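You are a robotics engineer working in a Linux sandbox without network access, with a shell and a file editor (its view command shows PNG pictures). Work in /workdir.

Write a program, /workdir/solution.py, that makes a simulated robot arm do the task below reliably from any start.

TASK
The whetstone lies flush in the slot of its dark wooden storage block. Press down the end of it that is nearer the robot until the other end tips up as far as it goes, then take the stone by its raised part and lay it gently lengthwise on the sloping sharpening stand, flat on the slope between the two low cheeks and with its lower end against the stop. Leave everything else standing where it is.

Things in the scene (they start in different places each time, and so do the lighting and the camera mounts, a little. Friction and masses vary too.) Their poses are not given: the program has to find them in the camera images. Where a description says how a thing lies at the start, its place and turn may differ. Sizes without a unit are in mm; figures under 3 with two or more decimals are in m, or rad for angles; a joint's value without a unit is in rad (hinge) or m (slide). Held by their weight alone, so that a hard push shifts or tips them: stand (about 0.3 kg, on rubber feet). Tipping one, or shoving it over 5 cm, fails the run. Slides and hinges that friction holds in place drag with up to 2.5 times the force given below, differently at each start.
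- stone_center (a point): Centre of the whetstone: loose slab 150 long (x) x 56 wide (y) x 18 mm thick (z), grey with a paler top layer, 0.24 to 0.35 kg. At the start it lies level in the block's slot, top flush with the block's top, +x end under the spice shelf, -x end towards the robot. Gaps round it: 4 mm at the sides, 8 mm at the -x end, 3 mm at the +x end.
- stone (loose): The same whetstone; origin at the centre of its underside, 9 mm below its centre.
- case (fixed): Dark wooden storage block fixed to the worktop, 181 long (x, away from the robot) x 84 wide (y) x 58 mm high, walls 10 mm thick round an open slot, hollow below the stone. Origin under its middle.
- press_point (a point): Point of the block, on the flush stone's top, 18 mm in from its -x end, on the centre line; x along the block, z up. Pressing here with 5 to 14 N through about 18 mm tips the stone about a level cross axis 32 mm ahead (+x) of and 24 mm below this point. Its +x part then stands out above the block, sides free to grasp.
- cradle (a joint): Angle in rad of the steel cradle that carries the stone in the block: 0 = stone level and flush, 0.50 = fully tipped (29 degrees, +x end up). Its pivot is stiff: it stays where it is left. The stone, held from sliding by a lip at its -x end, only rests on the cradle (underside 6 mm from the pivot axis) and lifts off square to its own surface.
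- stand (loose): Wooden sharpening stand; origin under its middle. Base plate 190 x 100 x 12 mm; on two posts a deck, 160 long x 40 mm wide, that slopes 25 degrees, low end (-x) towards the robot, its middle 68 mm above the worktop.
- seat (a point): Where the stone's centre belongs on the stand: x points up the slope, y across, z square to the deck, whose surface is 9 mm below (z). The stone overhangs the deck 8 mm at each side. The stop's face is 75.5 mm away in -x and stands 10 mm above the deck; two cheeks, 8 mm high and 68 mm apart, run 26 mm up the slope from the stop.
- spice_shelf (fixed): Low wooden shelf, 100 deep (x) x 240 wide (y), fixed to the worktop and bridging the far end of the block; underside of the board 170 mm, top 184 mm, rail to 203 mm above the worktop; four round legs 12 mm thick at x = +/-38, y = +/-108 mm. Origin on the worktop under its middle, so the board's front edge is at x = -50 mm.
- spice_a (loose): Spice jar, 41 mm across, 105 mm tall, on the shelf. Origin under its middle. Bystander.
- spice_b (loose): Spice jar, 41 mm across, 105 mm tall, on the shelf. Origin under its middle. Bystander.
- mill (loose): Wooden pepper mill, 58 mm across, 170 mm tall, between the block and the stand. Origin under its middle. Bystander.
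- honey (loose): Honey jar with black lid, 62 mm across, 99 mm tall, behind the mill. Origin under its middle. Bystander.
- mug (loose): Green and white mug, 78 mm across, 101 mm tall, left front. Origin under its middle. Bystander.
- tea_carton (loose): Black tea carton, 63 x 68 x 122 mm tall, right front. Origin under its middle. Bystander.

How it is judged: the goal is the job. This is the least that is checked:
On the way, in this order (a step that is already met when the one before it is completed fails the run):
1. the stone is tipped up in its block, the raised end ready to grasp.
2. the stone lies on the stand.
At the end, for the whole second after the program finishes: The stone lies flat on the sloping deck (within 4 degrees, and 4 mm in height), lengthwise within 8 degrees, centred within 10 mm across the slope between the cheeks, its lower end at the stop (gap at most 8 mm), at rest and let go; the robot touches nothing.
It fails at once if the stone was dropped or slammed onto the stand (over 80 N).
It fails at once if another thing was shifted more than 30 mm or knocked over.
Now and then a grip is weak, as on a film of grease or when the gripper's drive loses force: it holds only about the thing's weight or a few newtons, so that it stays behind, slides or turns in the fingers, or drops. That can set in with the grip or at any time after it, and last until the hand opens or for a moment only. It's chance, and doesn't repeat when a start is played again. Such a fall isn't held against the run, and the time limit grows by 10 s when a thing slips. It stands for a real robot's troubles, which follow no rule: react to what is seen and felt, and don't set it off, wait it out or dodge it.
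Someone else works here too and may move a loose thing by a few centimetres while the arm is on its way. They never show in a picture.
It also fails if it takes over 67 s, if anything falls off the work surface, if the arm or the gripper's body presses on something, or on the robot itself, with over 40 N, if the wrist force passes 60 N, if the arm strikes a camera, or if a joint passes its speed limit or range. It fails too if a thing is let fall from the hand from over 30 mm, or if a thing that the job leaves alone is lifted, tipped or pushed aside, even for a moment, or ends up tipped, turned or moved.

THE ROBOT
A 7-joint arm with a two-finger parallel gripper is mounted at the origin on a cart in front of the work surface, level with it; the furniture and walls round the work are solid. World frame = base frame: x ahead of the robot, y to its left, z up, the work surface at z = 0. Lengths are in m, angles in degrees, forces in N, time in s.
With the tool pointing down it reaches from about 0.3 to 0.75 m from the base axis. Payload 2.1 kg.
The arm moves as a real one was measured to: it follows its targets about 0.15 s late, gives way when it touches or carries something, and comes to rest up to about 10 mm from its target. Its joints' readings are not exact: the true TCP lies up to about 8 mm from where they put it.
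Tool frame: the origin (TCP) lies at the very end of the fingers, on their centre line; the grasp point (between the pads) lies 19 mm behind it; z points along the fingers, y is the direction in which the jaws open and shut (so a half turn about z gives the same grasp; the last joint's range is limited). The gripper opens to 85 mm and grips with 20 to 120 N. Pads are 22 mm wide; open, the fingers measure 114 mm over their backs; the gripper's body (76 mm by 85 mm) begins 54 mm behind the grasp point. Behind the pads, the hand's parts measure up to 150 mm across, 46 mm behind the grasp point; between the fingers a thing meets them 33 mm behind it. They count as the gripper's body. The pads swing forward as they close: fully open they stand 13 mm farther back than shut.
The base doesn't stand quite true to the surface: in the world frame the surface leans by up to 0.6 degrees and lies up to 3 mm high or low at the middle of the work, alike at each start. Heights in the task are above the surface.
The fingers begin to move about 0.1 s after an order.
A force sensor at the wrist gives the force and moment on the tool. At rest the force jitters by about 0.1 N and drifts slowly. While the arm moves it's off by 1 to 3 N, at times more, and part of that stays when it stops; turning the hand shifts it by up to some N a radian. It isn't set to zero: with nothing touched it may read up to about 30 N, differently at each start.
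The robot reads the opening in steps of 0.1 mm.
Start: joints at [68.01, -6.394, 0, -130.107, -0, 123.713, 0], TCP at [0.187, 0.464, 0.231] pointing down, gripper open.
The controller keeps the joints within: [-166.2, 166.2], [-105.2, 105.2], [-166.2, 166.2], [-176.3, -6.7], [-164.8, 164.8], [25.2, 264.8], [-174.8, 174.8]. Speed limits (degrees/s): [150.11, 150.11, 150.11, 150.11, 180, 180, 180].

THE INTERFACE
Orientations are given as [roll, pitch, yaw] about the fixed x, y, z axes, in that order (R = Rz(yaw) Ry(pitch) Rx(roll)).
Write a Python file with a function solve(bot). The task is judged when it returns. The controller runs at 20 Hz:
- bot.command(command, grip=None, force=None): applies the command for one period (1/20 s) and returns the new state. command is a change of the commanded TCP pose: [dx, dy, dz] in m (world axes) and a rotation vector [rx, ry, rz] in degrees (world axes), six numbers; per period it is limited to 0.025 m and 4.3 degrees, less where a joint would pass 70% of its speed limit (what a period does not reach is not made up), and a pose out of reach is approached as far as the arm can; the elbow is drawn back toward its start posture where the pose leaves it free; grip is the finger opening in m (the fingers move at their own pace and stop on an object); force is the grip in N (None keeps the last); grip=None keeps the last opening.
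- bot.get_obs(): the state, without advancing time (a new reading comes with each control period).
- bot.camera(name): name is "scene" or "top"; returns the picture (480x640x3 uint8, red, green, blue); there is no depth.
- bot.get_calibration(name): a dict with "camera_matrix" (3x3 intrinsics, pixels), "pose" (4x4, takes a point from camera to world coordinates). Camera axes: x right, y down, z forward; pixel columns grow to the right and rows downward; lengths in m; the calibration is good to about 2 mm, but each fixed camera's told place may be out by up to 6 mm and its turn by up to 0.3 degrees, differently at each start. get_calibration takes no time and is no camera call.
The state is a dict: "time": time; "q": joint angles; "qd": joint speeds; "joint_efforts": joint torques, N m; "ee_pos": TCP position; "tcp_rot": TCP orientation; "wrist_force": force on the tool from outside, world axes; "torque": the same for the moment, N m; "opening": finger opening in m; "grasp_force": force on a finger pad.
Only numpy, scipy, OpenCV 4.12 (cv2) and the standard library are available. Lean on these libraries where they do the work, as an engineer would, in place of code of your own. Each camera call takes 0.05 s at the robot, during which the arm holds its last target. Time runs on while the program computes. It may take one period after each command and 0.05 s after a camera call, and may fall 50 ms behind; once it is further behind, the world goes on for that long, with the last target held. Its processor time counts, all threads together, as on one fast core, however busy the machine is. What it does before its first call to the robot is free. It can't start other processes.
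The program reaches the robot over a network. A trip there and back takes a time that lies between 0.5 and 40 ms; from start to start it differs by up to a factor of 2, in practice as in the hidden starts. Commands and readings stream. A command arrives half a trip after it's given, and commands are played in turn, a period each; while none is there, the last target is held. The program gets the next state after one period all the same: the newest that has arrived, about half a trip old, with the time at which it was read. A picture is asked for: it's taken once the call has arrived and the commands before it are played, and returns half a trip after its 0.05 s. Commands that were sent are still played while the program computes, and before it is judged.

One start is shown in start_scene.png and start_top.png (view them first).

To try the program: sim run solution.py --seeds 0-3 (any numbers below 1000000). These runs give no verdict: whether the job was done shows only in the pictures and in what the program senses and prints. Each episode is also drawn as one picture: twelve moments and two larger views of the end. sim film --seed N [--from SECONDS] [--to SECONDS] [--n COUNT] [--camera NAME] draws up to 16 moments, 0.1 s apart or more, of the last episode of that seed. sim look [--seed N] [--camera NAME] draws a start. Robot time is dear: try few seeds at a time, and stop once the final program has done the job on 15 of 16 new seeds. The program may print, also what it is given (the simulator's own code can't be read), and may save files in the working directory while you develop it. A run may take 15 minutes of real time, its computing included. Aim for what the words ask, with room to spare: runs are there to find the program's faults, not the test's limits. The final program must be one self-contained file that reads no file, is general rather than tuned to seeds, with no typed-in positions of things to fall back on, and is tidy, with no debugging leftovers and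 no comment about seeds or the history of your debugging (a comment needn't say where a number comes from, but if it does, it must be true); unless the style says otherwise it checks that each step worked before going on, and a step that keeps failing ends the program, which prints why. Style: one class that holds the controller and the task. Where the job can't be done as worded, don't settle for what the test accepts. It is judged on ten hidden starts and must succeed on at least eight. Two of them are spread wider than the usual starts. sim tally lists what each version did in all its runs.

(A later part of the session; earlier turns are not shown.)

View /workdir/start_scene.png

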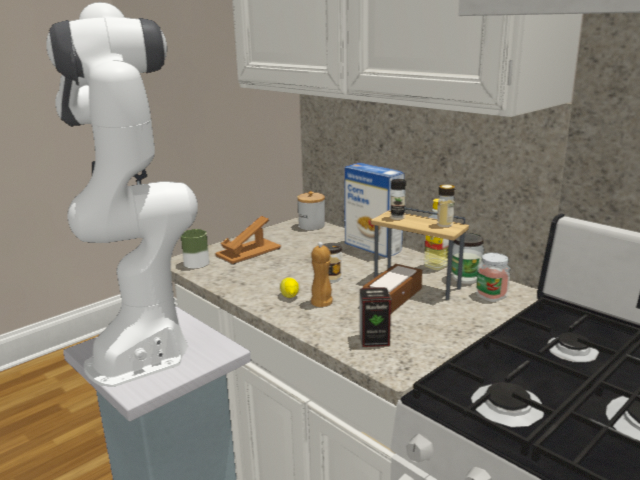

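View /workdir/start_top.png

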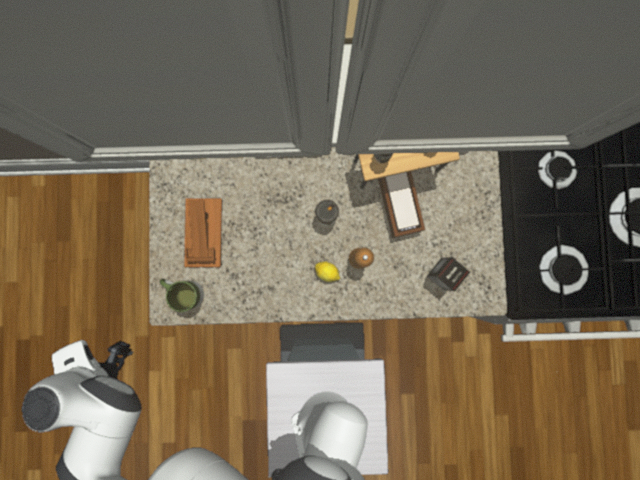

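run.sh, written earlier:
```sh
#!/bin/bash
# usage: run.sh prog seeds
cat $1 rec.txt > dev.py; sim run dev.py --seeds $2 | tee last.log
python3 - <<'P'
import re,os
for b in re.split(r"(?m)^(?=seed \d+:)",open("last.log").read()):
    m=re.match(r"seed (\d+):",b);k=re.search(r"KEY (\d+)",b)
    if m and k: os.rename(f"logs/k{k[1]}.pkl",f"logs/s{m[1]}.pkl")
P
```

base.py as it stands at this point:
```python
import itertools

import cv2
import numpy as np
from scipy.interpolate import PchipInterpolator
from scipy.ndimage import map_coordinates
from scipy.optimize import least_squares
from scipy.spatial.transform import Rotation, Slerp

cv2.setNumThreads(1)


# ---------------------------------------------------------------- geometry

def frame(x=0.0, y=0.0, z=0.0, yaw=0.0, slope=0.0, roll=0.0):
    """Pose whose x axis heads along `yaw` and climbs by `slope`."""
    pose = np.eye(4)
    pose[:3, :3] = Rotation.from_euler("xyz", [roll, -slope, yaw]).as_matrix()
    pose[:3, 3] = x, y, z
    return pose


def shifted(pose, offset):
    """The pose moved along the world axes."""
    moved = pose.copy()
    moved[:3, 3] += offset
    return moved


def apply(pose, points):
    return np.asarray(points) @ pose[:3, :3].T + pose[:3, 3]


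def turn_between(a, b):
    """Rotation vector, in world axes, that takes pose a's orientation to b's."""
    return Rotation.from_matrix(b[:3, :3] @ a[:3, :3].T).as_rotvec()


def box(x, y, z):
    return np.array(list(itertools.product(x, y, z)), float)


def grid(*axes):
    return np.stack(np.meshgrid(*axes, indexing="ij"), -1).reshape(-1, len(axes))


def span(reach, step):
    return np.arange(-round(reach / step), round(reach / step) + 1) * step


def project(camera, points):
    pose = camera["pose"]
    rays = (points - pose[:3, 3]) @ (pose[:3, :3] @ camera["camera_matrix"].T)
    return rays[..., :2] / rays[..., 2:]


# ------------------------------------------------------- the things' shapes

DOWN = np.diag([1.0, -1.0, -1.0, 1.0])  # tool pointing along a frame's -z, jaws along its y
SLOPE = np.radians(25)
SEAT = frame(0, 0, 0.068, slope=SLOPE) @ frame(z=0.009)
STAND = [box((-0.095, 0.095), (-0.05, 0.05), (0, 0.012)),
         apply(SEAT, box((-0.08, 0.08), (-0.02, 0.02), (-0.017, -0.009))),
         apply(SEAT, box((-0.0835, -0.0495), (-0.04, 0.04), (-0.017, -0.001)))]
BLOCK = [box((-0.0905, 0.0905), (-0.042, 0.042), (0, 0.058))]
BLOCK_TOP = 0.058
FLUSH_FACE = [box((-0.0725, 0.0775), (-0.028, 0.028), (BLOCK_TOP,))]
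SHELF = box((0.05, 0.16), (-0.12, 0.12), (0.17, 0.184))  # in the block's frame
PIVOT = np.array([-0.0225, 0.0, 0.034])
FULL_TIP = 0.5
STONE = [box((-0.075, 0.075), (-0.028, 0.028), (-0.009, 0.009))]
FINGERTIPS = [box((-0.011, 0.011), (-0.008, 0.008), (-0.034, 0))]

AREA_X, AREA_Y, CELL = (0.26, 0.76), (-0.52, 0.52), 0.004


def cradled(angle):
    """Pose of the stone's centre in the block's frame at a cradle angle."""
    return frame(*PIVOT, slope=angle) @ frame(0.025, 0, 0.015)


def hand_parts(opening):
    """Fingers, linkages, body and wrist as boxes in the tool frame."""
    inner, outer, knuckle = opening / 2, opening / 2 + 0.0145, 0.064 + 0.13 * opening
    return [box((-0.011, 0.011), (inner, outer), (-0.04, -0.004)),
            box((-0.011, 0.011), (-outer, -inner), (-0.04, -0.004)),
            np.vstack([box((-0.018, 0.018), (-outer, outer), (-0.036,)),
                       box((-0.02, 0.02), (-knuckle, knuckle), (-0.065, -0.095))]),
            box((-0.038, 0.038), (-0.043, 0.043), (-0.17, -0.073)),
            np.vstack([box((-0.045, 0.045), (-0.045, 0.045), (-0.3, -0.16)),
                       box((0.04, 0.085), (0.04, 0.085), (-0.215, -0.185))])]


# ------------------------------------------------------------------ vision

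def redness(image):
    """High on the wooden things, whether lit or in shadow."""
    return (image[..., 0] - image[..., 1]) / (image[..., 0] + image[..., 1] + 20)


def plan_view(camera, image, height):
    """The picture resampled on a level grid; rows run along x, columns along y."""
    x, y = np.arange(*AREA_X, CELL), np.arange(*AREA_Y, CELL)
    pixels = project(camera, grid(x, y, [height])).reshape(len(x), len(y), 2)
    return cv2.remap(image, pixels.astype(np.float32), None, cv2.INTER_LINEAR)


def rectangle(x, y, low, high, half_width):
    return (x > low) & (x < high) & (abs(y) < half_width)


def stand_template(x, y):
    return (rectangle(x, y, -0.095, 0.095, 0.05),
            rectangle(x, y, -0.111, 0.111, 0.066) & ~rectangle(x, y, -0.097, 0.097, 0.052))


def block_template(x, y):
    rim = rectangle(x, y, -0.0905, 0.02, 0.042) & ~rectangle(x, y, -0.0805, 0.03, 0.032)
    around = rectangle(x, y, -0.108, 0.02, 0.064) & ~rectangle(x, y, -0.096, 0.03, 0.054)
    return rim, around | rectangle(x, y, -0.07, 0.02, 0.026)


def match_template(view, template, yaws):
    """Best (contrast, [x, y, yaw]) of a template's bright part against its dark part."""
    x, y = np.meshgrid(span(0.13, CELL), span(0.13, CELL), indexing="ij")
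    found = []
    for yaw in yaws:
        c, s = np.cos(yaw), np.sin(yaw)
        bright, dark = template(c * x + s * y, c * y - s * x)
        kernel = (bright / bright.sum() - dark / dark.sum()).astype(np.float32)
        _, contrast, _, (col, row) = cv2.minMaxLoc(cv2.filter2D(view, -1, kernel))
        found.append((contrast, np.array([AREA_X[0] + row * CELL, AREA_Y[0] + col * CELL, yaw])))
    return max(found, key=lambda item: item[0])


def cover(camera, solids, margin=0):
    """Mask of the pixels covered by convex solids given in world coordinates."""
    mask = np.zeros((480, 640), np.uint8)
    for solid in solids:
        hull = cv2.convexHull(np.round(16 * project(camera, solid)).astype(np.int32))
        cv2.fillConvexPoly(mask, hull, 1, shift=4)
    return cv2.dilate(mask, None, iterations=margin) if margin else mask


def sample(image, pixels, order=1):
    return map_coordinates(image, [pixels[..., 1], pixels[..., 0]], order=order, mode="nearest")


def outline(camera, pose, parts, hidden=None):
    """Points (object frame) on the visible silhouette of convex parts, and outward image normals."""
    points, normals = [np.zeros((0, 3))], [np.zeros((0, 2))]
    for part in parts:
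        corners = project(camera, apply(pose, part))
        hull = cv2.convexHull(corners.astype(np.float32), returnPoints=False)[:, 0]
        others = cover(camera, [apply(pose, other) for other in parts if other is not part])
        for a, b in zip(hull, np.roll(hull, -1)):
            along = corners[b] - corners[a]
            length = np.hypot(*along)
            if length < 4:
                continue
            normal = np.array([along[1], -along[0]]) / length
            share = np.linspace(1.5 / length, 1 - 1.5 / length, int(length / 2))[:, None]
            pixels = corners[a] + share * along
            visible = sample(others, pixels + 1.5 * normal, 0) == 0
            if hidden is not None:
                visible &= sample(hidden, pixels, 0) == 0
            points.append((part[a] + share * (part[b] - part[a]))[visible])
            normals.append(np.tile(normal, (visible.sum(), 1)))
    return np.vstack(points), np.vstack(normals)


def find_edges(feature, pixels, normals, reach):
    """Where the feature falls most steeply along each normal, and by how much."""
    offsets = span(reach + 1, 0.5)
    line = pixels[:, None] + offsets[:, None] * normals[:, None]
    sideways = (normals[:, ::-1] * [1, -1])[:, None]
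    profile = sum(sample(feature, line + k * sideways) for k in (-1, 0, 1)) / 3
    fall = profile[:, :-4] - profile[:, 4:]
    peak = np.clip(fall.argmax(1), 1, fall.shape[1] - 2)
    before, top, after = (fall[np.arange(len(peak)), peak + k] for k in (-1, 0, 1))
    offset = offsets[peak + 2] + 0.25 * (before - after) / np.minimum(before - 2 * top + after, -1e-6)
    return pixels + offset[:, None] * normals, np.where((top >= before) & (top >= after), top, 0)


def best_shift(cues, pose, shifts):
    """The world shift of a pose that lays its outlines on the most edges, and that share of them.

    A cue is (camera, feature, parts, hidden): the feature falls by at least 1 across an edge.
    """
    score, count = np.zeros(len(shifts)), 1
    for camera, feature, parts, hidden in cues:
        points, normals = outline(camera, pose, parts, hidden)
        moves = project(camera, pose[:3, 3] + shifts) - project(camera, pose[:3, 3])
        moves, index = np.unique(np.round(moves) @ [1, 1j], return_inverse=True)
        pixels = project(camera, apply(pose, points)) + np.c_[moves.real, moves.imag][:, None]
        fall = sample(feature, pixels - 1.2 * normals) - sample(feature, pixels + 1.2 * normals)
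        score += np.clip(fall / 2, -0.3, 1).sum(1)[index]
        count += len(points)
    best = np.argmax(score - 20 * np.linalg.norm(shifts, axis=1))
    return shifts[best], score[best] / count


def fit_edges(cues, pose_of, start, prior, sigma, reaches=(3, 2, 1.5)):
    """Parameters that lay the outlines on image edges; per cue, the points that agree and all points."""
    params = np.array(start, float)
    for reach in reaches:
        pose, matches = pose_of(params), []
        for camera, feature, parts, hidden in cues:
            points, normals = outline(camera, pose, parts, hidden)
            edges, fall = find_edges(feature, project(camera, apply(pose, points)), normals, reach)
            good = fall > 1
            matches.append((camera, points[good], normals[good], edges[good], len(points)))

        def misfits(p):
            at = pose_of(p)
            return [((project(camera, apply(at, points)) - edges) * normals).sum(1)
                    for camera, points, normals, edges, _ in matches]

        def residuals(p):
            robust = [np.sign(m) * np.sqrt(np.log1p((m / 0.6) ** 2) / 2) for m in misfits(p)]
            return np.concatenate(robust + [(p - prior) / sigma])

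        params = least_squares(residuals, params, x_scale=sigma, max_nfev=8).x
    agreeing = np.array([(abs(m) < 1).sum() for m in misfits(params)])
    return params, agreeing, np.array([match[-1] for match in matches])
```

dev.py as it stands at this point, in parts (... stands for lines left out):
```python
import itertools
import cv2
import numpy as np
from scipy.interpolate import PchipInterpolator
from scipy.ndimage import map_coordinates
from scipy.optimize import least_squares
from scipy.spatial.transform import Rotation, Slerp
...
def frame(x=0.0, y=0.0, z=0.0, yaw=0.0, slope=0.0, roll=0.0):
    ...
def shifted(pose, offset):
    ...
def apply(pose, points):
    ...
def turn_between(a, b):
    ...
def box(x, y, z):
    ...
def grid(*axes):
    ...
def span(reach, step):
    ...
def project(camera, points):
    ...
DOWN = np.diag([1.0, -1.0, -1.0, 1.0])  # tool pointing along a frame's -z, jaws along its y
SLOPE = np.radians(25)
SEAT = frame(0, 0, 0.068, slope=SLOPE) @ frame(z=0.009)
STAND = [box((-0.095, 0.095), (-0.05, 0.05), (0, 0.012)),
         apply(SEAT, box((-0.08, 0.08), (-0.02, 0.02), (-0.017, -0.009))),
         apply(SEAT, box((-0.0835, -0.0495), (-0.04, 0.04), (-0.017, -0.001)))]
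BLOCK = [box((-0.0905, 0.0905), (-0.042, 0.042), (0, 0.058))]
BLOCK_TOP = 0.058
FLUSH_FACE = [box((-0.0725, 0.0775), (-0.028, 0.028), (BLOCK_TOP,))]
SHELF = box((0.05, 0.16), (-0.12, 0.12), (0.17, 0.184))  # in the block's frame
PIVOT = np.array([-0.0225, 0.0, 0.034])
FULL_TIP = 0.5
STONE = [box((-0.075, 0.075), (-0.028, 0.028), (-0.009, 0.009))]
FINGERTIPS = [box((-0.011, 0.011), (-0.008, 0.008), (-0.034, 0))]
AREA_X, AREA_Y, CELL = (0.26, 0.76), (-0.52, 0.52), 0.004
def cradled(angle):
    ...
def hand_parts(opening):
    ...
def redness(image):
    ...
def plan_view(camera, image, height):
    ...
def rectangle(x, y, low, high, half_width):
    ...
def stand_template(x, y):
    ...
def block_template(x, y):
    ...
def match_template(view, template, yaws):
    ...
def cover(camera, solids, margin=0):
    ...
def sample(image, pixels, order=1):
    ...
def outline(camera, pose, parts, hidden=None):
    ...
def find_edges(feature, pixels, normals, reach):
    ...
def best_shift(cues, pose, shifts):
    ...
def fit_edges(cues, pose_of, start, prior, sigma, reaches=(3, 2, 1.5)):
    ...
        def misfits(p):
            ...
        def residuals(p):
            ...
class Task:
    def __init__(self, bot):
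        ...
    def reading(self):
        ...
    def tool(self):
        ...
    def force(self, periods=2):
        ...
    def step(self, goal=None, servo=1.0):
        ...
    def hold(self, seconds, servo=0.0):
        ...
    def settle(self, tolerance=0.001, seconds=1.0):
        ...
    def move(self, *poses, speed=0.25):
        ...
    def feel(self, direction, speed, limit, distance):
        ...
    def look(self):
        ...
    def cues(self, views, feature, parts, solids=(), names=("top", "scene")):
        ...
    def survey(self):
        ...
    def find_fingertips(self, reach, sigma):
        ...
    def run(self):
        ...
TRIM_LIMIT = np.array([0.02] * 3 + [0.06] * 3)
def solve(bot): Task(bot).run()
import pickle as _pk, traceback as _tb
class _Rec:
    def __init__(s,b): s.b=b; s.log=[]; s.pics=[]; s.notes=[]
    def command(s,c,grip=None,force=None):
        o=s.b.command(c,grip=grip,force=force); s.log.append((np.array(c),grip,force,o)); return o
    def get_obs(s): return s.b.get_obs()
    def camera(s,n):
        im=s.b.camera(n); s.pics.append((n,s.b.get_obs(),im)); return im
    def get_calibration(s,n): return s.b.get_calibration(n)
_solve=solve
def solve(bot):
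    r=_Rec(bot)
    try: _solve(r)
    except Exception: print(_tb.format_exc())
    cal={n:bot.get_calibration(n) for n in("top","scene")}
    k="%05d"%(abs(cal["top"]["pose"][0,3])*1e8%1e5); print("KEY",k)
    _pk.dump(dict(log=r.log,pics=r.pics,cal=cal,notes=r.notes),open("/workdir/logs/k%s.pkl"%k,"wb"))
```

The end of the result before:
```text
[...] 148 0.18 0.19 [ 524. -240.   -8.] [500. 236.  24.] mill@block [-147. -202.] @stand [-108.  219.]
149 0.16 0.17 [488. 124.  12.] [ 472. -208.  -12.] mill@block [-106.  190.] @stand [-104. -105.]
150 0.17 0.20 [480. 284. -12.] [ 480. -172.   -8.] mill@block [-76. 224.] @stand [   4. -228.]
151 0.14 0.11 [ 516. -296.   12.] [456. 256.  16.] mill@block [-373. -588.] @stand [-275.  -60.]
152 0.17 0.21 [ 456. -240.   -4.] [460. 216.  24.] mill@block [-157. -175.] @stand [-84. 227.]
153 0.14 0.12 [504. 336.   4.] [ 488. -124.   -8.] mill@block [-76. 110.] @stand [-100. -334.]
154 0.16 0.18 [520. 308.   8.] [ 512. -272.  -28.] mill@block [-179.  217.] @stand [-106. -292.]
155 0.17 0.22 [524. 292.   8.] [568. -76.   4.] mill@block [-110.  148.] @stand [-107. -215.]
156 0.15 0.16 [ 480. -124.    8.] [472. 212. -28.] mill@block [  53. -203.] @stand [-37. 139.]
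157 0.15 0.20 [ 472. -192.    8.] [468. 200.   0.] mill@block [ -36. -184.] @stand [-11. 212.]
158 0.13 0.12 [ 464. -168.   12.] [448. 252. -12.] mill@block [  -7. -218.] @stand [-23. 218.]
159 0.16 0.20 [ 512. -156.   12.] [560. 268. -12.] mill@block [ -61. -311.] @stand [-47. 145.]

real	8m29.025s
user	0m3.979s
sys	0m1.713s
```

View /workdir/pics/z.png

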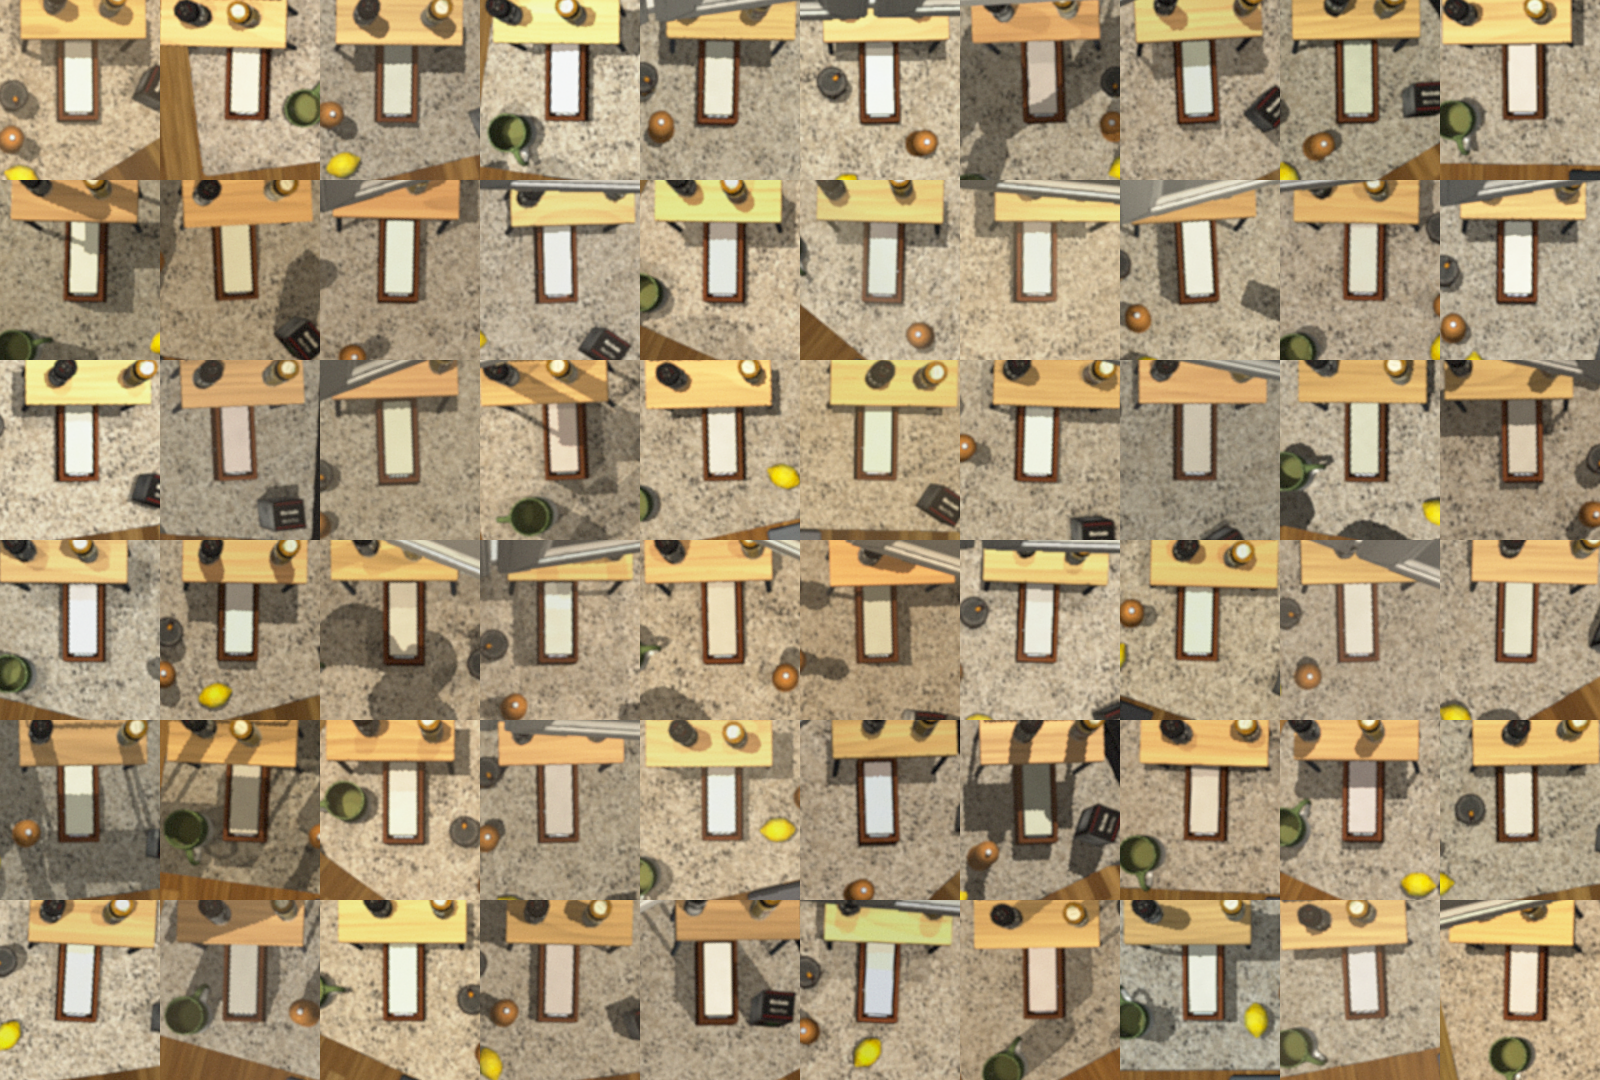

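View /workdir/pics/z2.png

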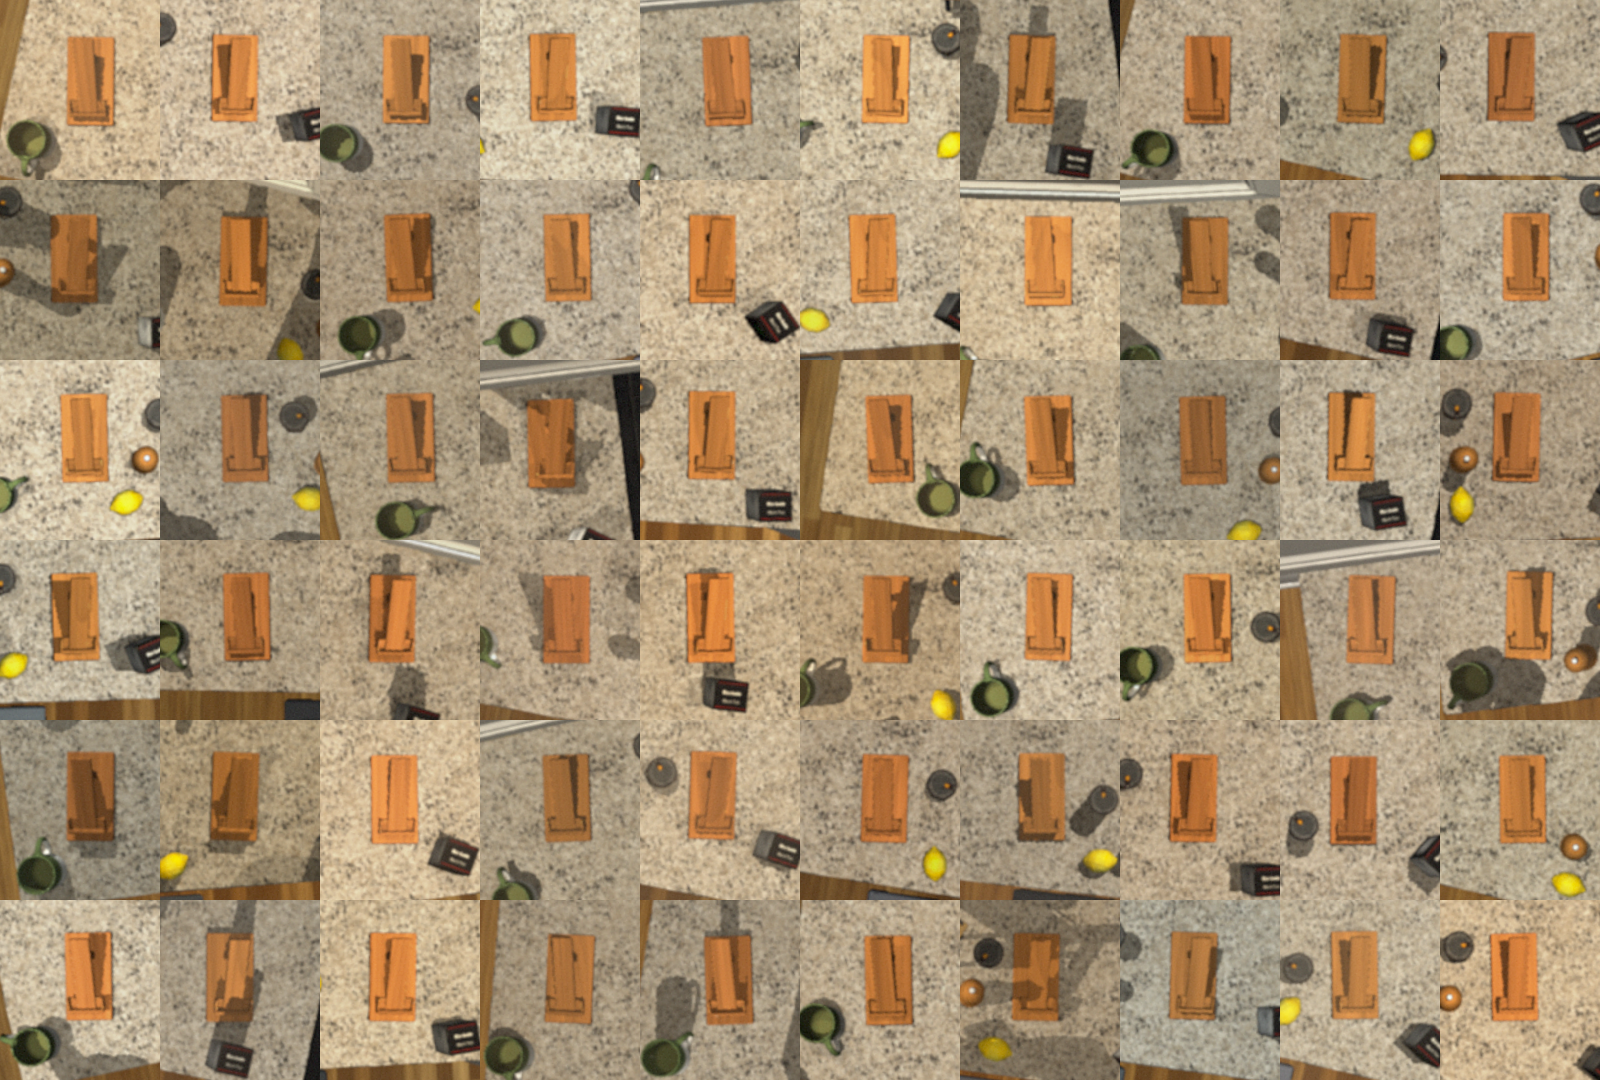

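```bash
cd /workdir; cat > fm.py <<'E'
import pickle,cv2,numpy as np,sys
from base import *
rows=[]
for a in sys.argv[1:]:
    s,t,n=a.split(",");t=float(t)
    d=pickle.load(open(f"logs/s{s}.pkl","rb"));_,o,im=min((p for p in d["pics"] if p[0]==n),key=lambda p:abs(p[1]["time"]-t))
    im0=[p for p in d["pics"] if p[0]==n][0][2].astype(np.float32)
    w=np.median(plan_view(d["cal"][n],im0,0)[15:90,40:-40],axis=(0,1))
    f=im/w;f0=im0/w;c=project(d["cal"][n],o["ee_pos"]+[-.03,0,-.02]).astype(int);r=48
    cr=lambda x:cv2.resize(np.clip(x[c[1]-r:c[1]+r,c[0]-r:c[0]+r],0,255).astype(np.uint8),(290,290),interpolation=cv2.INTER_CUBIC)
    g=lambda x:np.dstack([cr(x)]*3)
    bl=lambda x:cv2.GaussianBlur(x,(0,0),1)
    rows.append(np.vstack([cr(im),g(128+bl(f[...,2]-f[...,0])*700),g(np.abs(bl(f-f0)).max(2)*900)]))
cv2.imwrite("pics/z.png",np.hstack(rows)[...,::-1])
E
python3 fm.py 3,21.5,scene 3,25.9,scene 4,23.3,scene 4,26.8,scene 3,21.5,top 4,23.3,top
```

View /workdir/pics/z.png

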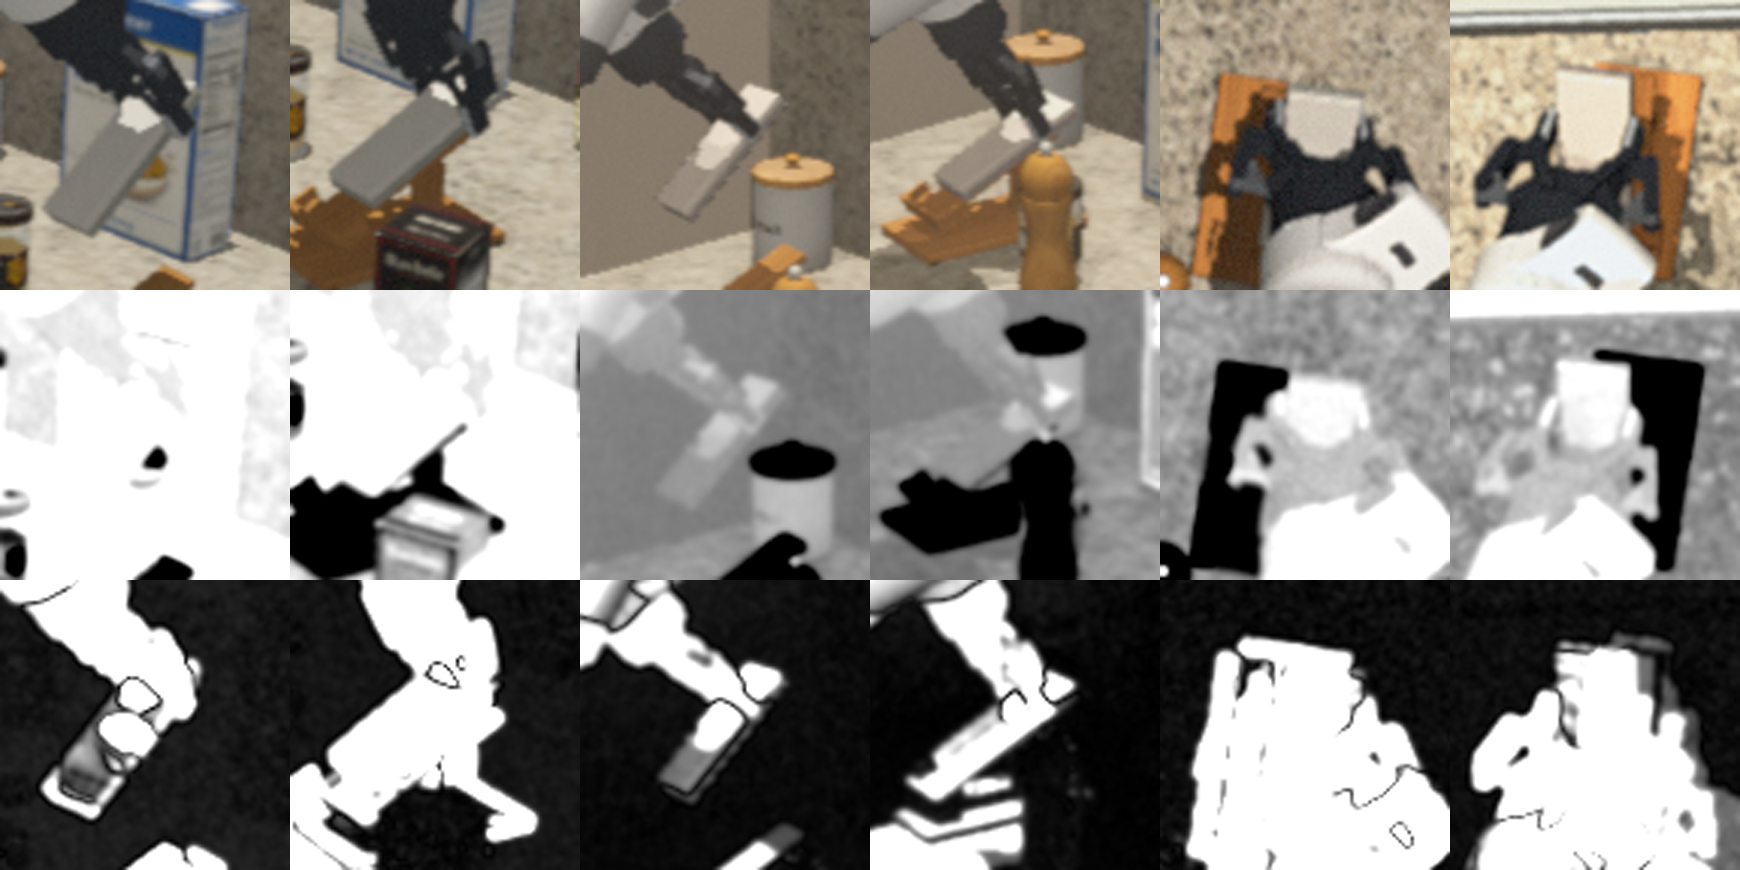

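```bash
cd /workdir; python3 - <<'E'
s=open("base.py").read()
s=s.replace("from scipy.interpolate import PchipInterpolator\n","").replace("Rotation, Slerp","Rotation").replace("from scipy.ndimage import map_coordinates\n","from scipy.ndimage import convolve1d\n")
s=s.replace('''FINGERTIPS = [box((-0.011, 0.011), (-0.008, 0.008), (-0.034, 0))]
''','''LINKAGE = np.vstack([box((-0.0135, 0.0135), (0.0, 0.030), (-0.043,)),
                     box((-0.0135, 0.0135), (0.0, 0.062), (-0.080,)),
                     box((-0.008, 0.008), (0.0, 0.057), (-0.092,))])
RING = np.array([[np.cos(a), np.sin(a), 0] for a in np.radians(range(0, 360, 30))])
SHUT_HAND = [np.vstack([box((-0.011, 0.011), (-0.0075, 0.0075), (0,)),
                        box((-0.011, 0.011), (-0.0125, 0.0125), (-0.012, -0.045))]),
             LINKAGE, LINKAGE * [1, -1, 1],
             np.vstack([box((-0.019, 0.019), (-0.04, 0.04), (-0.075,)),
                        0.038 * RING - [0, 0, 0.125], 0.038 * RING - [0, 0, 0.17]])]
WRIST = [np.vstack([0.046 * RING - [0, 0, 0.16], 0.046 * RING - [0, 0, 0.33]]),
         apply(frame(yaw=np.pi / 4), box((0, 0.092), (-0.032, 0.032), (-0.225, -0.175)))]
''')
a=s.index("def hand_parts");b=s.index("# ------------------------------------------------------------------ vision")
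s=s[:a]+'''def hand_parts(opening):
    """Fingers, linkages, body and wrist as convex parts in the tool frame."""
    inner, outer, knuckle = opening / 2, opening / 2 + 0.0145, 0.064 + 0.13 * opening
    side = [box((-0.011, 0.011), (inner, outer), (-0.045, -0.003)),
            np.vstack([box((-0.018, 0.018), (inner, outer + 0.012), (-0.04,)),
                       box((-0.02, 0.02), (0, knuckle), (-0.07, -0.095))])]
    return side + [part * [1, -1, 1] for part in side] + SHUT_HAND[-1:] + WRIST


'''+s[b:]
a=s.index("def sample(")
s=s[:a]+'''def sample(image, pixels):
    """Image values at pixels of shape (rows, columns, 2), with a trailing channel axis."""
    if pixels.size == 0:
        return np.zeros(pixels.shape[:2] + (1,))
    values = cv2.remap(image, pixels.astype(np.float32), None, cv2.INTER_LINEAR, borderMode=cv2.BORDER_REPLICATE)
    return values.reshape(pixels.shape[:2] + (-1,))


def contrast(feature, pixels, normals):
    """Step across an outline at pixels (rows, points, 2).

    A one-channel feature must fall outwards; with more channels any change counts.
    """
    sideways = normals[:, ::-1] * [1, -1]
    step = sum(sample(feature, pixels - normals + k * sideways) - sample(feature, pixels + normals + k * sideways)
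               for k in (-1.5, 0, 1.5)) / 3
    return step[..., 0] if feature.ndim == 2 else np.linalg.norm(step, axis=-1)


def outline(camera, pose, parts, hidden):
    """Points (object frame) on the visible silhouette of convex parts, and outward image normals."""
    points, normals = [np.zeros((0, 3))], [np.zeros((0, 2))]
    for part in parts:
        corners = project(camera, apply(pose, part))
        hull = cv2.convexHull(corners.astype(np.float32), returnPoints=False)[:, 0]
        others = cover(camera, [apply(pose, other) for other in parts if other is not part])
        for a, b in zip(hull, np.roll(hull, -1)):
            along = corners[b] - corners[a]
            length = np.hypot(*along)
            if length < 4:
                continue
            normal = np.array([along[1], -along[0]]) / length
            share = np.linspace(1.5 / length, 1 - 1.5 / length, int(length / 2))[:, None]
            pixels = corners[a] + share * along
            visible = (sample(others, pixels[None] + 1.5 * normal) + sample(hidden, pixels[None])).ravel() == 0
            points.append((part[a] + share * (part[b] - part[a]))[visible])
            normals.append(np.tile(normal, (visible.sum(), 1)))
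    return np.vstack(points), np.vstack(normals)


def find_edges(feature, pixels, normals, reach):
    """The strongest edge along each normal: its pixel and its contrast."""
    offsets = span(reach + 0.5, 0.5)
    profile = contrast(feature, pixels + offsets[:, None, None] * normals, normals)
    peak = np.clip(profile.argmax(0), 1, len(offsets) - 2)
    before, top, after = (profile[peak + k, np.arange(len(peak))] for k in (-1, 0, 1))
    offset = offsets[peak] + 0.25 * (before - after) / np.minimum(before - 2 * top + after, -1e-6)
    return pixels + offset[:, None] * normals, np.where((top >= before) & (top >= after), top, 0)


def best_shift(cues, pose, shifts):
    """The world shift of a pose that lays its outlines on the most edges, and that share of them.

    A cue is (camera, feature, parts, hidden): the feature steps by at least 1 across an edge.
    """
    score, count = np.zeros(len(shifts)), 1
    for camera, feature, parts, hidden in cues:
        points, normals = outline(camera, pose, parts, hidden)
        moves = project(camera, pose[:3, 3] + shifts) - project(camera, pose[:3, 3])
        moves, index = np.unique(np.round(moves) @ [1, 1j], return_inverse=True)
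        pixels = project(camera, apply(pose, points)) + np.c_[moves.real, moves.imag][:, None]
        score += np.tanh(np.maximum(contrast(feature, pixels, normals), -0.6) / 2).sum(1)[index]
        count += len(points)
    best = np.argmax(score - 50 * np.linalg.norm(shifts, axis=1))
    return shifts[best], score[best] / count


def fit_edges(cues, pose_of, start, prior, sigma, reaches=(3, 2, 1.5)):
    """Parameters that lay the outlines on image edges; per cue, the points that agree and all points."""
    params, sigma = np.array(start, float), np.array(sigma)
    for reach in reaches:
        pose, matches = pose_of(params), []
        for camera, feature, parts, hidden in cues:
            points, normals = outline(camera, pose, parts, hidden)
            edges, strength = find_edges(feature, project(camera, apply(pose, points)), normals, reach)
            good = strength > 1
            matches.append((camera, points[good], normals[good], edges[good], len(points)))

        def misfits(p):
            at = pose_of(p)
            return [((project(camera, apply(at, points)) - edges) * normals).sum(1)
                    for camera, points, normals, edges, _ in matches]

        def residuals(p):
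            robust = [np.sign(m) * np.sqrt(np.log1p((m / 0.6) ** 2) / 2) for m in misfits(p)]
            return np.concatenate(robust + [(p - prior) / sigma])

        params = least_squares(residuals, params, x_scale=sigma, max_nfev=8).x
    agreeing = np.array([(abs(m) < 1).sum() for m in misfits(params)])
    return params, agreeing, np.array([match[-1] for match in matches])
'''
open("base.py","w").write(s)
E
cat > task.py <<'E'

TRIM_LIMIT = np.array([0.05] * 3 + [0.15] * 3)
UP = np.array([0.0, 0.0, 1.0])


class Task:
    def __init__(self, bot):
        self.bot = bot
        self.cameras = {name: bot.get_calibration(name) for name in ("top", "scene")}
        self.state = bot.get_obs()
        self.offset = np.zeros(3)
        self.goal = self.reading()
        self.sent = self.goal.copy()
        self.trail = [self.goal] * 5
        self.trim = np.zeros(6)
        self.forces = [self.state["wrist_force"]]
        self.opening, self.squeeze = None, None
        self.white = None
        self.holding = False

    def say(self, *a):
        print("%.1f" % self.state["time"], *a)

    def reading(self):
        pose = np.eye(4)
        pose[:3, :3] = Rotation.from_euler("xyz", self.state["tcp_rot"], degrees=True).as_matrix()
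        pose[:3, 3] = self.state["ee_pos"]
        return pose

    def tool(self):
        return shifted(self.reading(), self.offset)

    def force(self, periods=2):
        return np.mean(self.forces[-periods:], axis=0)

    def step(self, goal=None, servo=np.eye(6)):
        if goal is not None:
            self.goal = goal
        self.trail = self.trail[1:] + [self.goal]
        due, now = self.trail[1], self.reading()
        error = np.r_[due[:3, 3] - now[:3, 3], turn_between(now, due)]
        velocity = (self.trail[2][:3, 3] - self.trail[0][:3, 3]) * 10
        spin = turn_between(self.trail[0], self.trail[2]) * 10
        error[:3] -= velocity * (error[:3] @ velocity) / (velocity @ velocity + 0.04 ** 2)
        gain = 0.14 / (1 + velocity @ velocity / 0.15 ** 2 + spin @ spin / 0.2 ** 2)
        self.trim = np.clip(self.trim + gain * servo @ error, -TRIM_LIMIT, TRIM_LIMIT)
        target = shifted(self.goal, self.trim[:3])
        target[:3, :3] = Rotation.from_rotvec(self.trim[3:]).as_matrix() @ target[:3, :3]
        move, turn = target[:3, 3] - self.sent[:3, 3], turn_between(self.sent, target)
        move /= max(1, np.linalg.norm(move) / 0.024)
        turn /= max(1, np.linalg.norm(turn) / np.radians(4.2))
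        self.sent = shifted(self.sent, move)
        self.sent[:3, :3] = Rotation.from_rotvec(turn).as_matrix() @ self.sent[:3, :3]
        self.state = self.bot.command(np.r_[move, np.degrees(turn)], grip=self.opening, force=self.squeeze)
        self.forces.append(self.state["wrist_force"])
        if self.holding and self.state["opening"] < 0.04:
            raise RuntimeError("dropped")

    def hold(self, seconds):
        for _ in range(round(seconds * 20)):
            self.step(servo=np.zeros((6, 6)))

    def settle(self, tolerance=0.0015, seconds=1.0):
        for _ in range(round(seconds * 20)):
            self.step()
            if (np.linalg.norm(self.goal[:3, 3] - self.state["ee_pos"]) < tolerance
                    and np.linalg.norm(turn_between(self.goal, self.reading())) < 8 * tolerance
                    and abs(self.state["qd"]).max() < 1500 * tolerance):
                break

    def move(self, *legs):
        start = Rotation.from_matrix(self.goal[:3, :3])
        path = [np.r_[self.goal[:3, 3], 0, 0, 0]]
        for pose, speed in legs:
            end = np.r_[pose[:3, 3] - self.offset, turn_between(self.goal, pose)]
            change = end - path[-1]
            seconds = np.hypot(np.linalg.norm(change[:3]) / speed, np.linalg.norm(change[3:]) / 0.7)
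            path.extend(np.linspace(path[-1], end, int(seconds * 20) + 2)[1:])
        half = 8 if max(speed for _, speed in legs) > 0.15 else 5
        window = np.hanning(2 * half + 1)
        path = np.pad(path, ((half - 2, half - 2), (0, 0)), mode="edge")
        zero = self.force(4)
        for point in convolve1d(path, window / window.sum(), axis=0, mode="nearest"):
            goal = frame(*point[:3])
            goal[:3, :3] = (Rotation.from_rotvec(point[3:]) * start).as_matrix()
            self.step(goal)

    def feel(self, direction, speed, limit, distance):
        zero, start, origin = self.force(4), self.goal, self.state["ee_pos"]
        servo = np.eye(6)
        servo[:3, :3] -= np.outer(direction, direction)
        for travelled in np.arange(speed / 20, distance + 0.02, speed / 20):
            self.step(shifted(start, direction * travelled), servo)
            if (zero - self.force()) @ direction > limit:
                self.rebase()
                return True
            if (self.state["ee_pos"] - origin) @ direction > distance:
                break
        self.rebase()
        return False

    def rebase(self):
        """Make the present place the goal without changing what is commanded."""
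        self.trim[:3] += self.goal[:3, 3] - self.state["ee_pos"]
        self.goal = shifted(self.goal, self.state["ee_pos"] - self.goal[:3, 3])
        self.trail = [self.goal] * 5

    def look(self):
        views = {}
        for name, camera in self.cameras.items():
            image = self.bot.camera(name).astype(np.float32)
            if self.white is None:
                self.white = np.median(plan_view(camera, image, 0)[15:90, 40:-40], axis=(0, 1)).astype(np.float32)
            r, g, b = cv2.split(image / self.white)
            views[name] = {"wood": (r - g) / 0.05, "grey": (b - r) / 0.04, "pale": b / 0.2,
                           "dark": -np.log(np.minimum(g, 0.9) + 0.05) / 0.15, "red": redness(image),
                           "colour": cv2.merge([np.log(g + 0.1) / 0.08, (b - r) / (b + r + 0.2) / 0.025])}
        self.state = self.bot.get_obs()
        return views

    def cues(self, views, feature, parts, solids=(), names=("top", "scene")):
        return [(self.cameras[n], views[n][feature], parts, cover(self.cameras[n], solids, 2)) for n in names]

    def hand_solids(self):
        tool = self.tool()
        return [apply(tool, part) for part in hand_parts(self.state["opening"])]

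    def survey(self):
        views = self.look()
        top, yaws = self.cameras["top"], np.radians(span(63, 7))
        flat = lambda p: frame(p[0], p[1], 0, p[2])
        loose = np.array([0.02, 0.02, 0.2])
        _, start = match_template(plan_view(top, views["top"]["red"], 0.012), stand_template, yaws)
        p, a, n = fit_edges(self.cues(views, "wood", STAND, names=["top"]), flat, start, start, loose, (5, 3, 2))
        self.stand = flat(p); self.say("stand", p, a, n)
        _, start = match_template(plan_view(top, views["top"]["red"], BLOCK_TOP), block_template, yaws)
        shelf = [apply(flat(start), SHELF)]
        cues = self.cues(views, "pale", FLUSH_FACE, shelf, ["top"]) + self.cues(views, "dark", BLOCK, shelf, ["top"])
        p, a, n = fit_edges(cues, flat, start, start, loose, (4, 2, 1.5))
        self.block = flat(p); self.say("block", p, a, n)
        middle = frame(*(self.block[:3, 3] + self.stand[:3, 3]) / 2)
        local = lambda pose, parts: [apply(np.linalg.inv(middle) @ pose, part) for part in parts]
        cues = (self.cues(views, "wood", local(self.stand, STAND), names=["scene"])
                + self.cues(views, "wood", local(self.block, BLOCK), names=["scene"])
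                + self.cues(views, "pale", local(self.block, FLUSH_FACE), names=["scene"]))
        eye = self.cameras["scene"]["pose"]
        shift, sc = best_shift(cues, middle, grid(span(0.03, 0.002), span(0.03, 0.002), [0]) @ eye[:3, :3].T)
        p, a, n = fit_edges(cues, lambda p: middle @ frame(*p), np.r_[shift, 0, 0, 0], np.r_[shift, 0, 0, 0], np.array([0.006] * 3 + [0.008] * 3))
        self.cameras["scene"] = dict(self.cameras["scene"], pose=middle @ np.linalg.inv(middle @ frame(*p)) @ eye)

    def find_hand(self):
        views, tool = self.look(), self.tool()
        cues = self.cues(views, "dark", SHUT_HAND, [apply(tool, part) for part in WRIST])
        shift, sc = best_shift(cues, tool, grid(*[span(0.022, 0.002)] * 3))
        p, a, n = fit_edges(cues, lambda p: shifted(tool, p), shift, np.zeros(3), [0.01] * 3, (2, 1.5))
        self.offset = self.offset + p
        self.say("hand", shift * 1e3, "%.2f" % sc, a, n, self.offset * 1e3)

    def find_stand(self, views, solids):
        cues = self.cues(views, "wood", STAND, solids)
        tries = []
        for yaw in np.radians(span(20, 4)):
            pose = self.stand @ frame(yaw=yaw)
            shift, score = best_shift(cues, pose, grid(span(0.06, 0.003), span(0.06, 0.003), [0]))
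            tries.append((score, shifted(pose, shift)))
        score, pose = max(tries, key=lambda t: t[0])
        p, a, n = fit_edges(cues, lambda p: pose @ frame(p[0], p[1], 0, p[2]), np.zeros(3), np.zeros(3), [0.005, 0.005, 0.05])
        new = pose @ frame(p[0], p[1], 0, p[2])
        self.say("stand moved", (new[:2, 3] - self.stand[:2, 3]) * 1e3, np.degrees(turn_between(self.stand, new)[2:]), "%.2f" % score, a, n)
        self.stand = new

    def find_held(self, views, turns):
        tool = self.tool()
        hand = self.hand_solids()
        cues = self.cues(views, "grey", STONE, hand, ["top"]) + self.cues(views, "colour", STONE, hand, ["scene"])
        pads = tool @ frame(z=-0.014) @ DOWN
        turned = lambda angle: pads @ frame(slope=angle) @ np.linalg.inv(pads) @ tool @ self.in_hand
        tries = []
        for turn in turns:
            shift, score = best_shift(cues, turned(turn), grid(*[span(0.01, 0.0025)] * 3))
            tries.append((score, np.r_[shift, turn, 0]))
        score, start = max(tries, key=lambda t: t[0])
        pose_of = lambda p: shifted(turned(p[3]) @ frame(yaw=p[4]), p[:3])
        p, a, n = fit_edges(cues, pose_of, start, np.r_[0, 0, 0, start[3], 0], [0.005] * 3 + [0.05, 0.005])
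        self.say("held", p[:3] @ tool[:3,:3] * 1e3, np.degrees(p[3:]), "%.2f" % score, a, n)
        self.in_hand = np.linalg.inv(tool) @ pose_of(p)

    def run(self):
        np.set_printoptions(precision=1, suppress=True)
        self.survey()
        B = self.block; Bi = np.linalg.inv(B)
        loc = lambda s: self.say(s, apply(Bi, self.tool()[:3, 3]) * 1e3, self.force() - self.forces[0])
        self.opening, self.squeeze = 0.0, 60
        look = B @ frame(-0.05, 0, 0.21, slope=np.radians(42)) @ DOWN
        self.move((shifted(self.tool(), [0.04, -0.02, 0.03]), 0.2), (shifted(look, -0.03 * B[:3, 0] + 0.04 * UP), 0.3), (look, 0.15))
        self.settle(0.004)
        self.find_hand()
        press = lambda z: B @ frame(-0.056, 0, z) @ DOWN
        self.move((press(0.19), 0.2), (press(0.10), 0.16), (press(0.075), 0.06)); self.settle(); loc("hover")
        self.look()
        zero = self.force(4)
        ok = self.feel(-UP, 0.02, 2.5, 0.035); loc("contact")
        ray = look[:3, 3] - self.cameras["top"]["pose"][:3, 3]
        self.offset = self.offset + ray / ray[2] * (BLOCK_TOP - self.tool()[2, 3])
        start, z0, lead = self.goal, self.state["ee_pos"][2], np.zeros(2)
        peak = 0
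        for i in range(70):
            depth, push = z0 - self.state["ee_pos"][2], (self.force() - zero) @ B[:3, :3]
            lead += 0.0003 * (push[:2] - [0.3 * push[2], 0])
            self.step(shifted(start, B[:3, :3] @ [lead[0] - 0.4 * depth, lead[1], -0.001 * i]), np.zeros((6, 6)))
            if 0.002 < depth < 0.009: peak = max(peak, push[2])
            if push[2] > 35 or (depth > 0.011 and push[2] > peak + 10): break
        self.hold(0.15)
        loc("pressed"); self.say("depth %.1f peak %.1f" % ((z0 - self.state["ee_pos"][2]) * 1e3, peak))
        pressed = self.goal
        self.move((shifted(start, self.offset - 0.004 * B[:3, 0]), 0.1), (press(0.125), 0.12)) if False else None
        for s in np.linspace(0, 1, 8)[1:]:
            self.step(shifted(pressed, s * (start[:3, 3] - 0.006 * B[:3, 0] - pressed[:3, 3])), np.zeros((6, 6)))
        self.move((press(0.125), 0.12))
        self.look()
        ST = B @ cradled(.5); G = ST @ frame(.036, 0, -.014) @ DOWN
        self.opening = .082
        self.move((G @ frame(z=-.055), 0.15), (G, 0.07)); self.settle(); loc("grasp"); self.look()
        self.opening, self.squeeze = 0, 100
        self.hold(.5); loc("closed")
        self.holding = True
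        self.in_hand = np.linalg.inv(G) @ ST
        up = lambda x, z: shifted(G, B[:3, 0] * x + [0, 0, z])
        self.move((up(.002, .02), 0.05), (up(-.002, .05), 0.08), (up(-.028, .06), 0.08), (up(-.032, .1), 0.14)); self.hold(.3); loc("lifted")
        self.find_held(self.look(), np.radians(np.arange(-6, 70, 3)))
        look = self.stand @ frame(0.0, 0, .21, slope=np.radians(42)) @ DOWN
        self.move((up(-0.04, 0.2), 0.2), (shifted(look, [0, 0, .06]), 0.3), (look, 0.15)); self.settle(.003)
        views = self.look()
        self.find_held(views, np.radians(np.arange(-6, 70, 3)))
        self.find_stand(views, self.hand_solids() + [apply(self.tool() @ self.in_hand, STONE[0])])
        at = lambda s, h, pitch=0.0: self.stand @ SEAT @ frame(s - 0.075, 0, h - 0.009, slope=pitch) @ frame(0.075, 0, 0.009) @ np.linalg.inv(self.in_hand)
        rel = lambda s: self.say(s, (np.linalg.inv(self.stand @ SEAT) @ self.tool() @ self.in_hand)[:3, 3] * 1e3, np.degrees(turn_between(self.stand @ SEAT, self.tool() @ self.in_hand)), self.force() - self.forces[0])
        self.move((shifted(at(0.04, 0.0, 0.02), 0.04 * UP), 0.16), (shifted(at(0.04, 0.0, 0.02), 0.015 * UP), 0.06)); self.settle()
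        views = self.look()
        self.find_held(views, np.radians(np.arange(-6, 7, 3)))
        self.find_stand(views, self.hand_solids() + [apply(self.tool() @ self.in_hand, STONE[0])])
        self.move((shifted(at(0.04, 0.0, 0.02), 0.012 * UP), 0.05)); self.settle(0.001); rel("hover")
        S = self.stand @ SEAT
        print(self.feel(-UP, .02, 2.0, .03)); rel("touch")
        self.trim[:3] += 0.004 * UP
        self.move((shifted(self.tool(), 0.004 * S[:3, 2]), 0.05)); self.settle(0.001, 0.5); rel("raised")
        print(self.feel(-S[:3, 0], .02, 2.0, .047)); rel("slid"); self.look()
        print(self.feel(-S[:3, 2], .015, 5, .012)); rel("down"); self.look()
        self.holding = False
        self.opening = .08; self.hold(.5)
        self.rebase()
        self.move((self.tool() @ frame(z=-.06), 0.08), (self.stand @ frame(-0.12, 0, .25, slope=np.radians(35)) @ DOWN, 0.2)); self.hold(.3)
        views = self.look()
        self.find_stand(views, self.hand_solids() + [apply(S, STONE[0])])
        S = self.stand @ SEAT
        cues = self.cues(views, "grey", STONE, self.hand_solids())
        shift, sc = best_shift(cues, S, grid(span(.03, .002), span(.01, .002), [0]) @ S[:3, :3].T)
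        p, a, n = fit_edges(cues, lambda p: S @ frame(*p), np.r_[shift @ S[:3, :3], 0, 0], np.zeros(5), [0.02, 0.01, 0.005, 0.05, 0.05])
        self.say("final", p[:3] * 1e3, np.degrees(p[3:]), a, n)


def solve(bot):
    Task(bot).run()
E
python3 - <<'E'
s=open("/workdir/rec.txt").read()
s=s.replace("_solve=solve\n",'''_solve=solve
import copy as _cp
if "Task" in globals():
    _look=Task.look
    def _l(self,*a,**k):
        v=_look(self,*a,**k)
        self.bot.notes.append({k:_cp.deepcopy(x) for k,x in self.__dict__.items() if k not in("bot","forces","first")})
        return v
    Task.look=_l
''')
open("/workdir/rec.txt","w").write(s)
E
cat base.py task.py > e3.py; ./run.sh e3.py 3-4
```

```text
seed 3: ran (18.47 s, 0.28 s of it while the program computed)
  peaks (forces smoothed over 0.04 s; joint_speed as a share of its limit): {'wrist_N': 29.02, 'joint_speed': 0.69}
  printed:
    0.1 stand [ 0.5 -0.2 -0.2] [103] [103]
    0.1 block [0.4 0.2 0.2] [48 67] [55 67]
    4.2 hand [-8. -6.  0.] 0.69 [30 29] [43 46] [-5.9 -8.5 -0.1]
    8.0 hover [-55.3   0.8  73.9] [ 0.1 -0.5 -0. ]
    9.1 contact [-57.9  -0.3  63.9] [-0.8 -0.9  3.2]
    11.1 pressed [-69.5   0.9  39.9] [ 4.3 -1.3 28.5]
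    11.1 depth 18.1 peak 16.1
    15.5 grasp [32.3  2.6 63.3] [ 0.1 -0.5  0.1]
    16.1 closed [31.4  1.9 62.8] [-0.2 -1.3  0.9]
    Traceback (most recent call last):
      File "/workdir/dev.py", line 527, in solve
        try: _solve(r)
             ~~~~~~^^^
      File "/workdir/dev.py", line 503, in solve
        Task(bot).run()
        ~~~~~~~~~~~~~^^
      File "/workdir/dev.py", line 469, in run
        self.move((up(.002, .02), 0.05), (up(-.002, .05), 0.08), (up(-.028, .06), 0.08), (up(-.032, .1), 0.14)); self.hold(.3); loc("lifted")
        ~~~~~~~~~^^^^^^^^^^^^^^^^^^^^^^^^^^^^^^^^^^^^^^^^^^^^^^^^^^^^^^^^^^^^^^^^^^^^^^^^^^^^^^^^^^^^^^^^^^^^^^
      File "/workdir/dev.py", line 326, in move
        self.step(goal)
        ~~~~~~~~~^^^^^^
      File "/workdir/dev.py", line 297, in step
        raise RuntimeError("dropped")
    RuntimeError: dropped
    
    KEY 02541
seed 4: ran (38.86 s, 1.14 s of it while the program computed)
  peaks (forces smoothed over 0.04 s; joint_speed as a share of its limit): {'wrist_N': 23.48, 'joint_speed': 0.57}
  printed:
    0.1 stand [ 0.6  0.2 -0.2] [105] [105]
    0.1 block [ 0.6 -0.2 -0.2] [55 69] [61 73]
    6.0 hand [-14.   4.   4.] 0.70 [29 28] [38 48] [-14.5   3.7   3.8]
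    9.8 hover [-53.1  -0.5  74.1] [0.3 1.1 0.1]
    11.0 contact [-58.6   0.8  65.3] [-0.8  2.   4. ]
    13.0 pressed [-71.8   0.3  38.9] [ 4.7  0.4 23.3]
    13.0 depth 19.1 peak 10.6
    17.4 grasp [32.9 -0.4 64.1] [ 0.   1.4 -0.3]
    18.1 closed [32.5 -0.2 63.6] [-3.6  2.4  5. ]
    20.2 lifted [ -7.3   0.5 165.4] [ 0.5  1.6 -3.1]
    20.3 held [-1.4 -2.5 -3.7] [0.6 0.1] 0.82 [19 38] [23 44]
    23.8 held [3.7 5.8 5.4] [-0. -0.] 0.71 [14 33] [19 43]
    23.8 stand moved [-0.6  0.7] [-0.1] 0.67 [44 64] [ 44 105]
    27.0 held [-2.3 -0.4 -4.6] [ 2.6 -0. ] 0.88 [14 31] [16 37]
    27.0 stand moved [0.8 0.4] [0.] 0.51 [27 42] [37 85]
    28.8 hover [45.8  1.8 12.2] [-0.  -1.1  0.1] [-0.   1.5 -3. ]
    True
    29.5 touch [39.  -0.8  3.3] [-0.2 -0.9 -0. ] [-1.7  1.2  0.1]
    30.5 raised [38.9 -1.   7.7] [-0.3 -0.8 -0.1] [ 0.2  1.5 -3.3]
    True
    32.7 slid [-2.4 -1.1  7.5] [-0.4 -1.5 -0.2] [ 2.   1.2 -2. ]
    True
    33.8 down [-3.3 -4.8  4.2] [-0.8 -1.5 -0.2] [-3.1  1.2  1.6]
    37.3 stand moved [-0.6 -0.1] [0.6] 0.78 [94 34] [94 60]
    37.3 final [-0.3 -3.2  0.8] [-0.2  0.4] [73 40] [73 60]
    KEY 58774
seed 3 drawn, picture: /workdir/pics/film_17_3.png
seed 4 drawn, picture: /workdir/pics/film_17_4.png
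2 run
```

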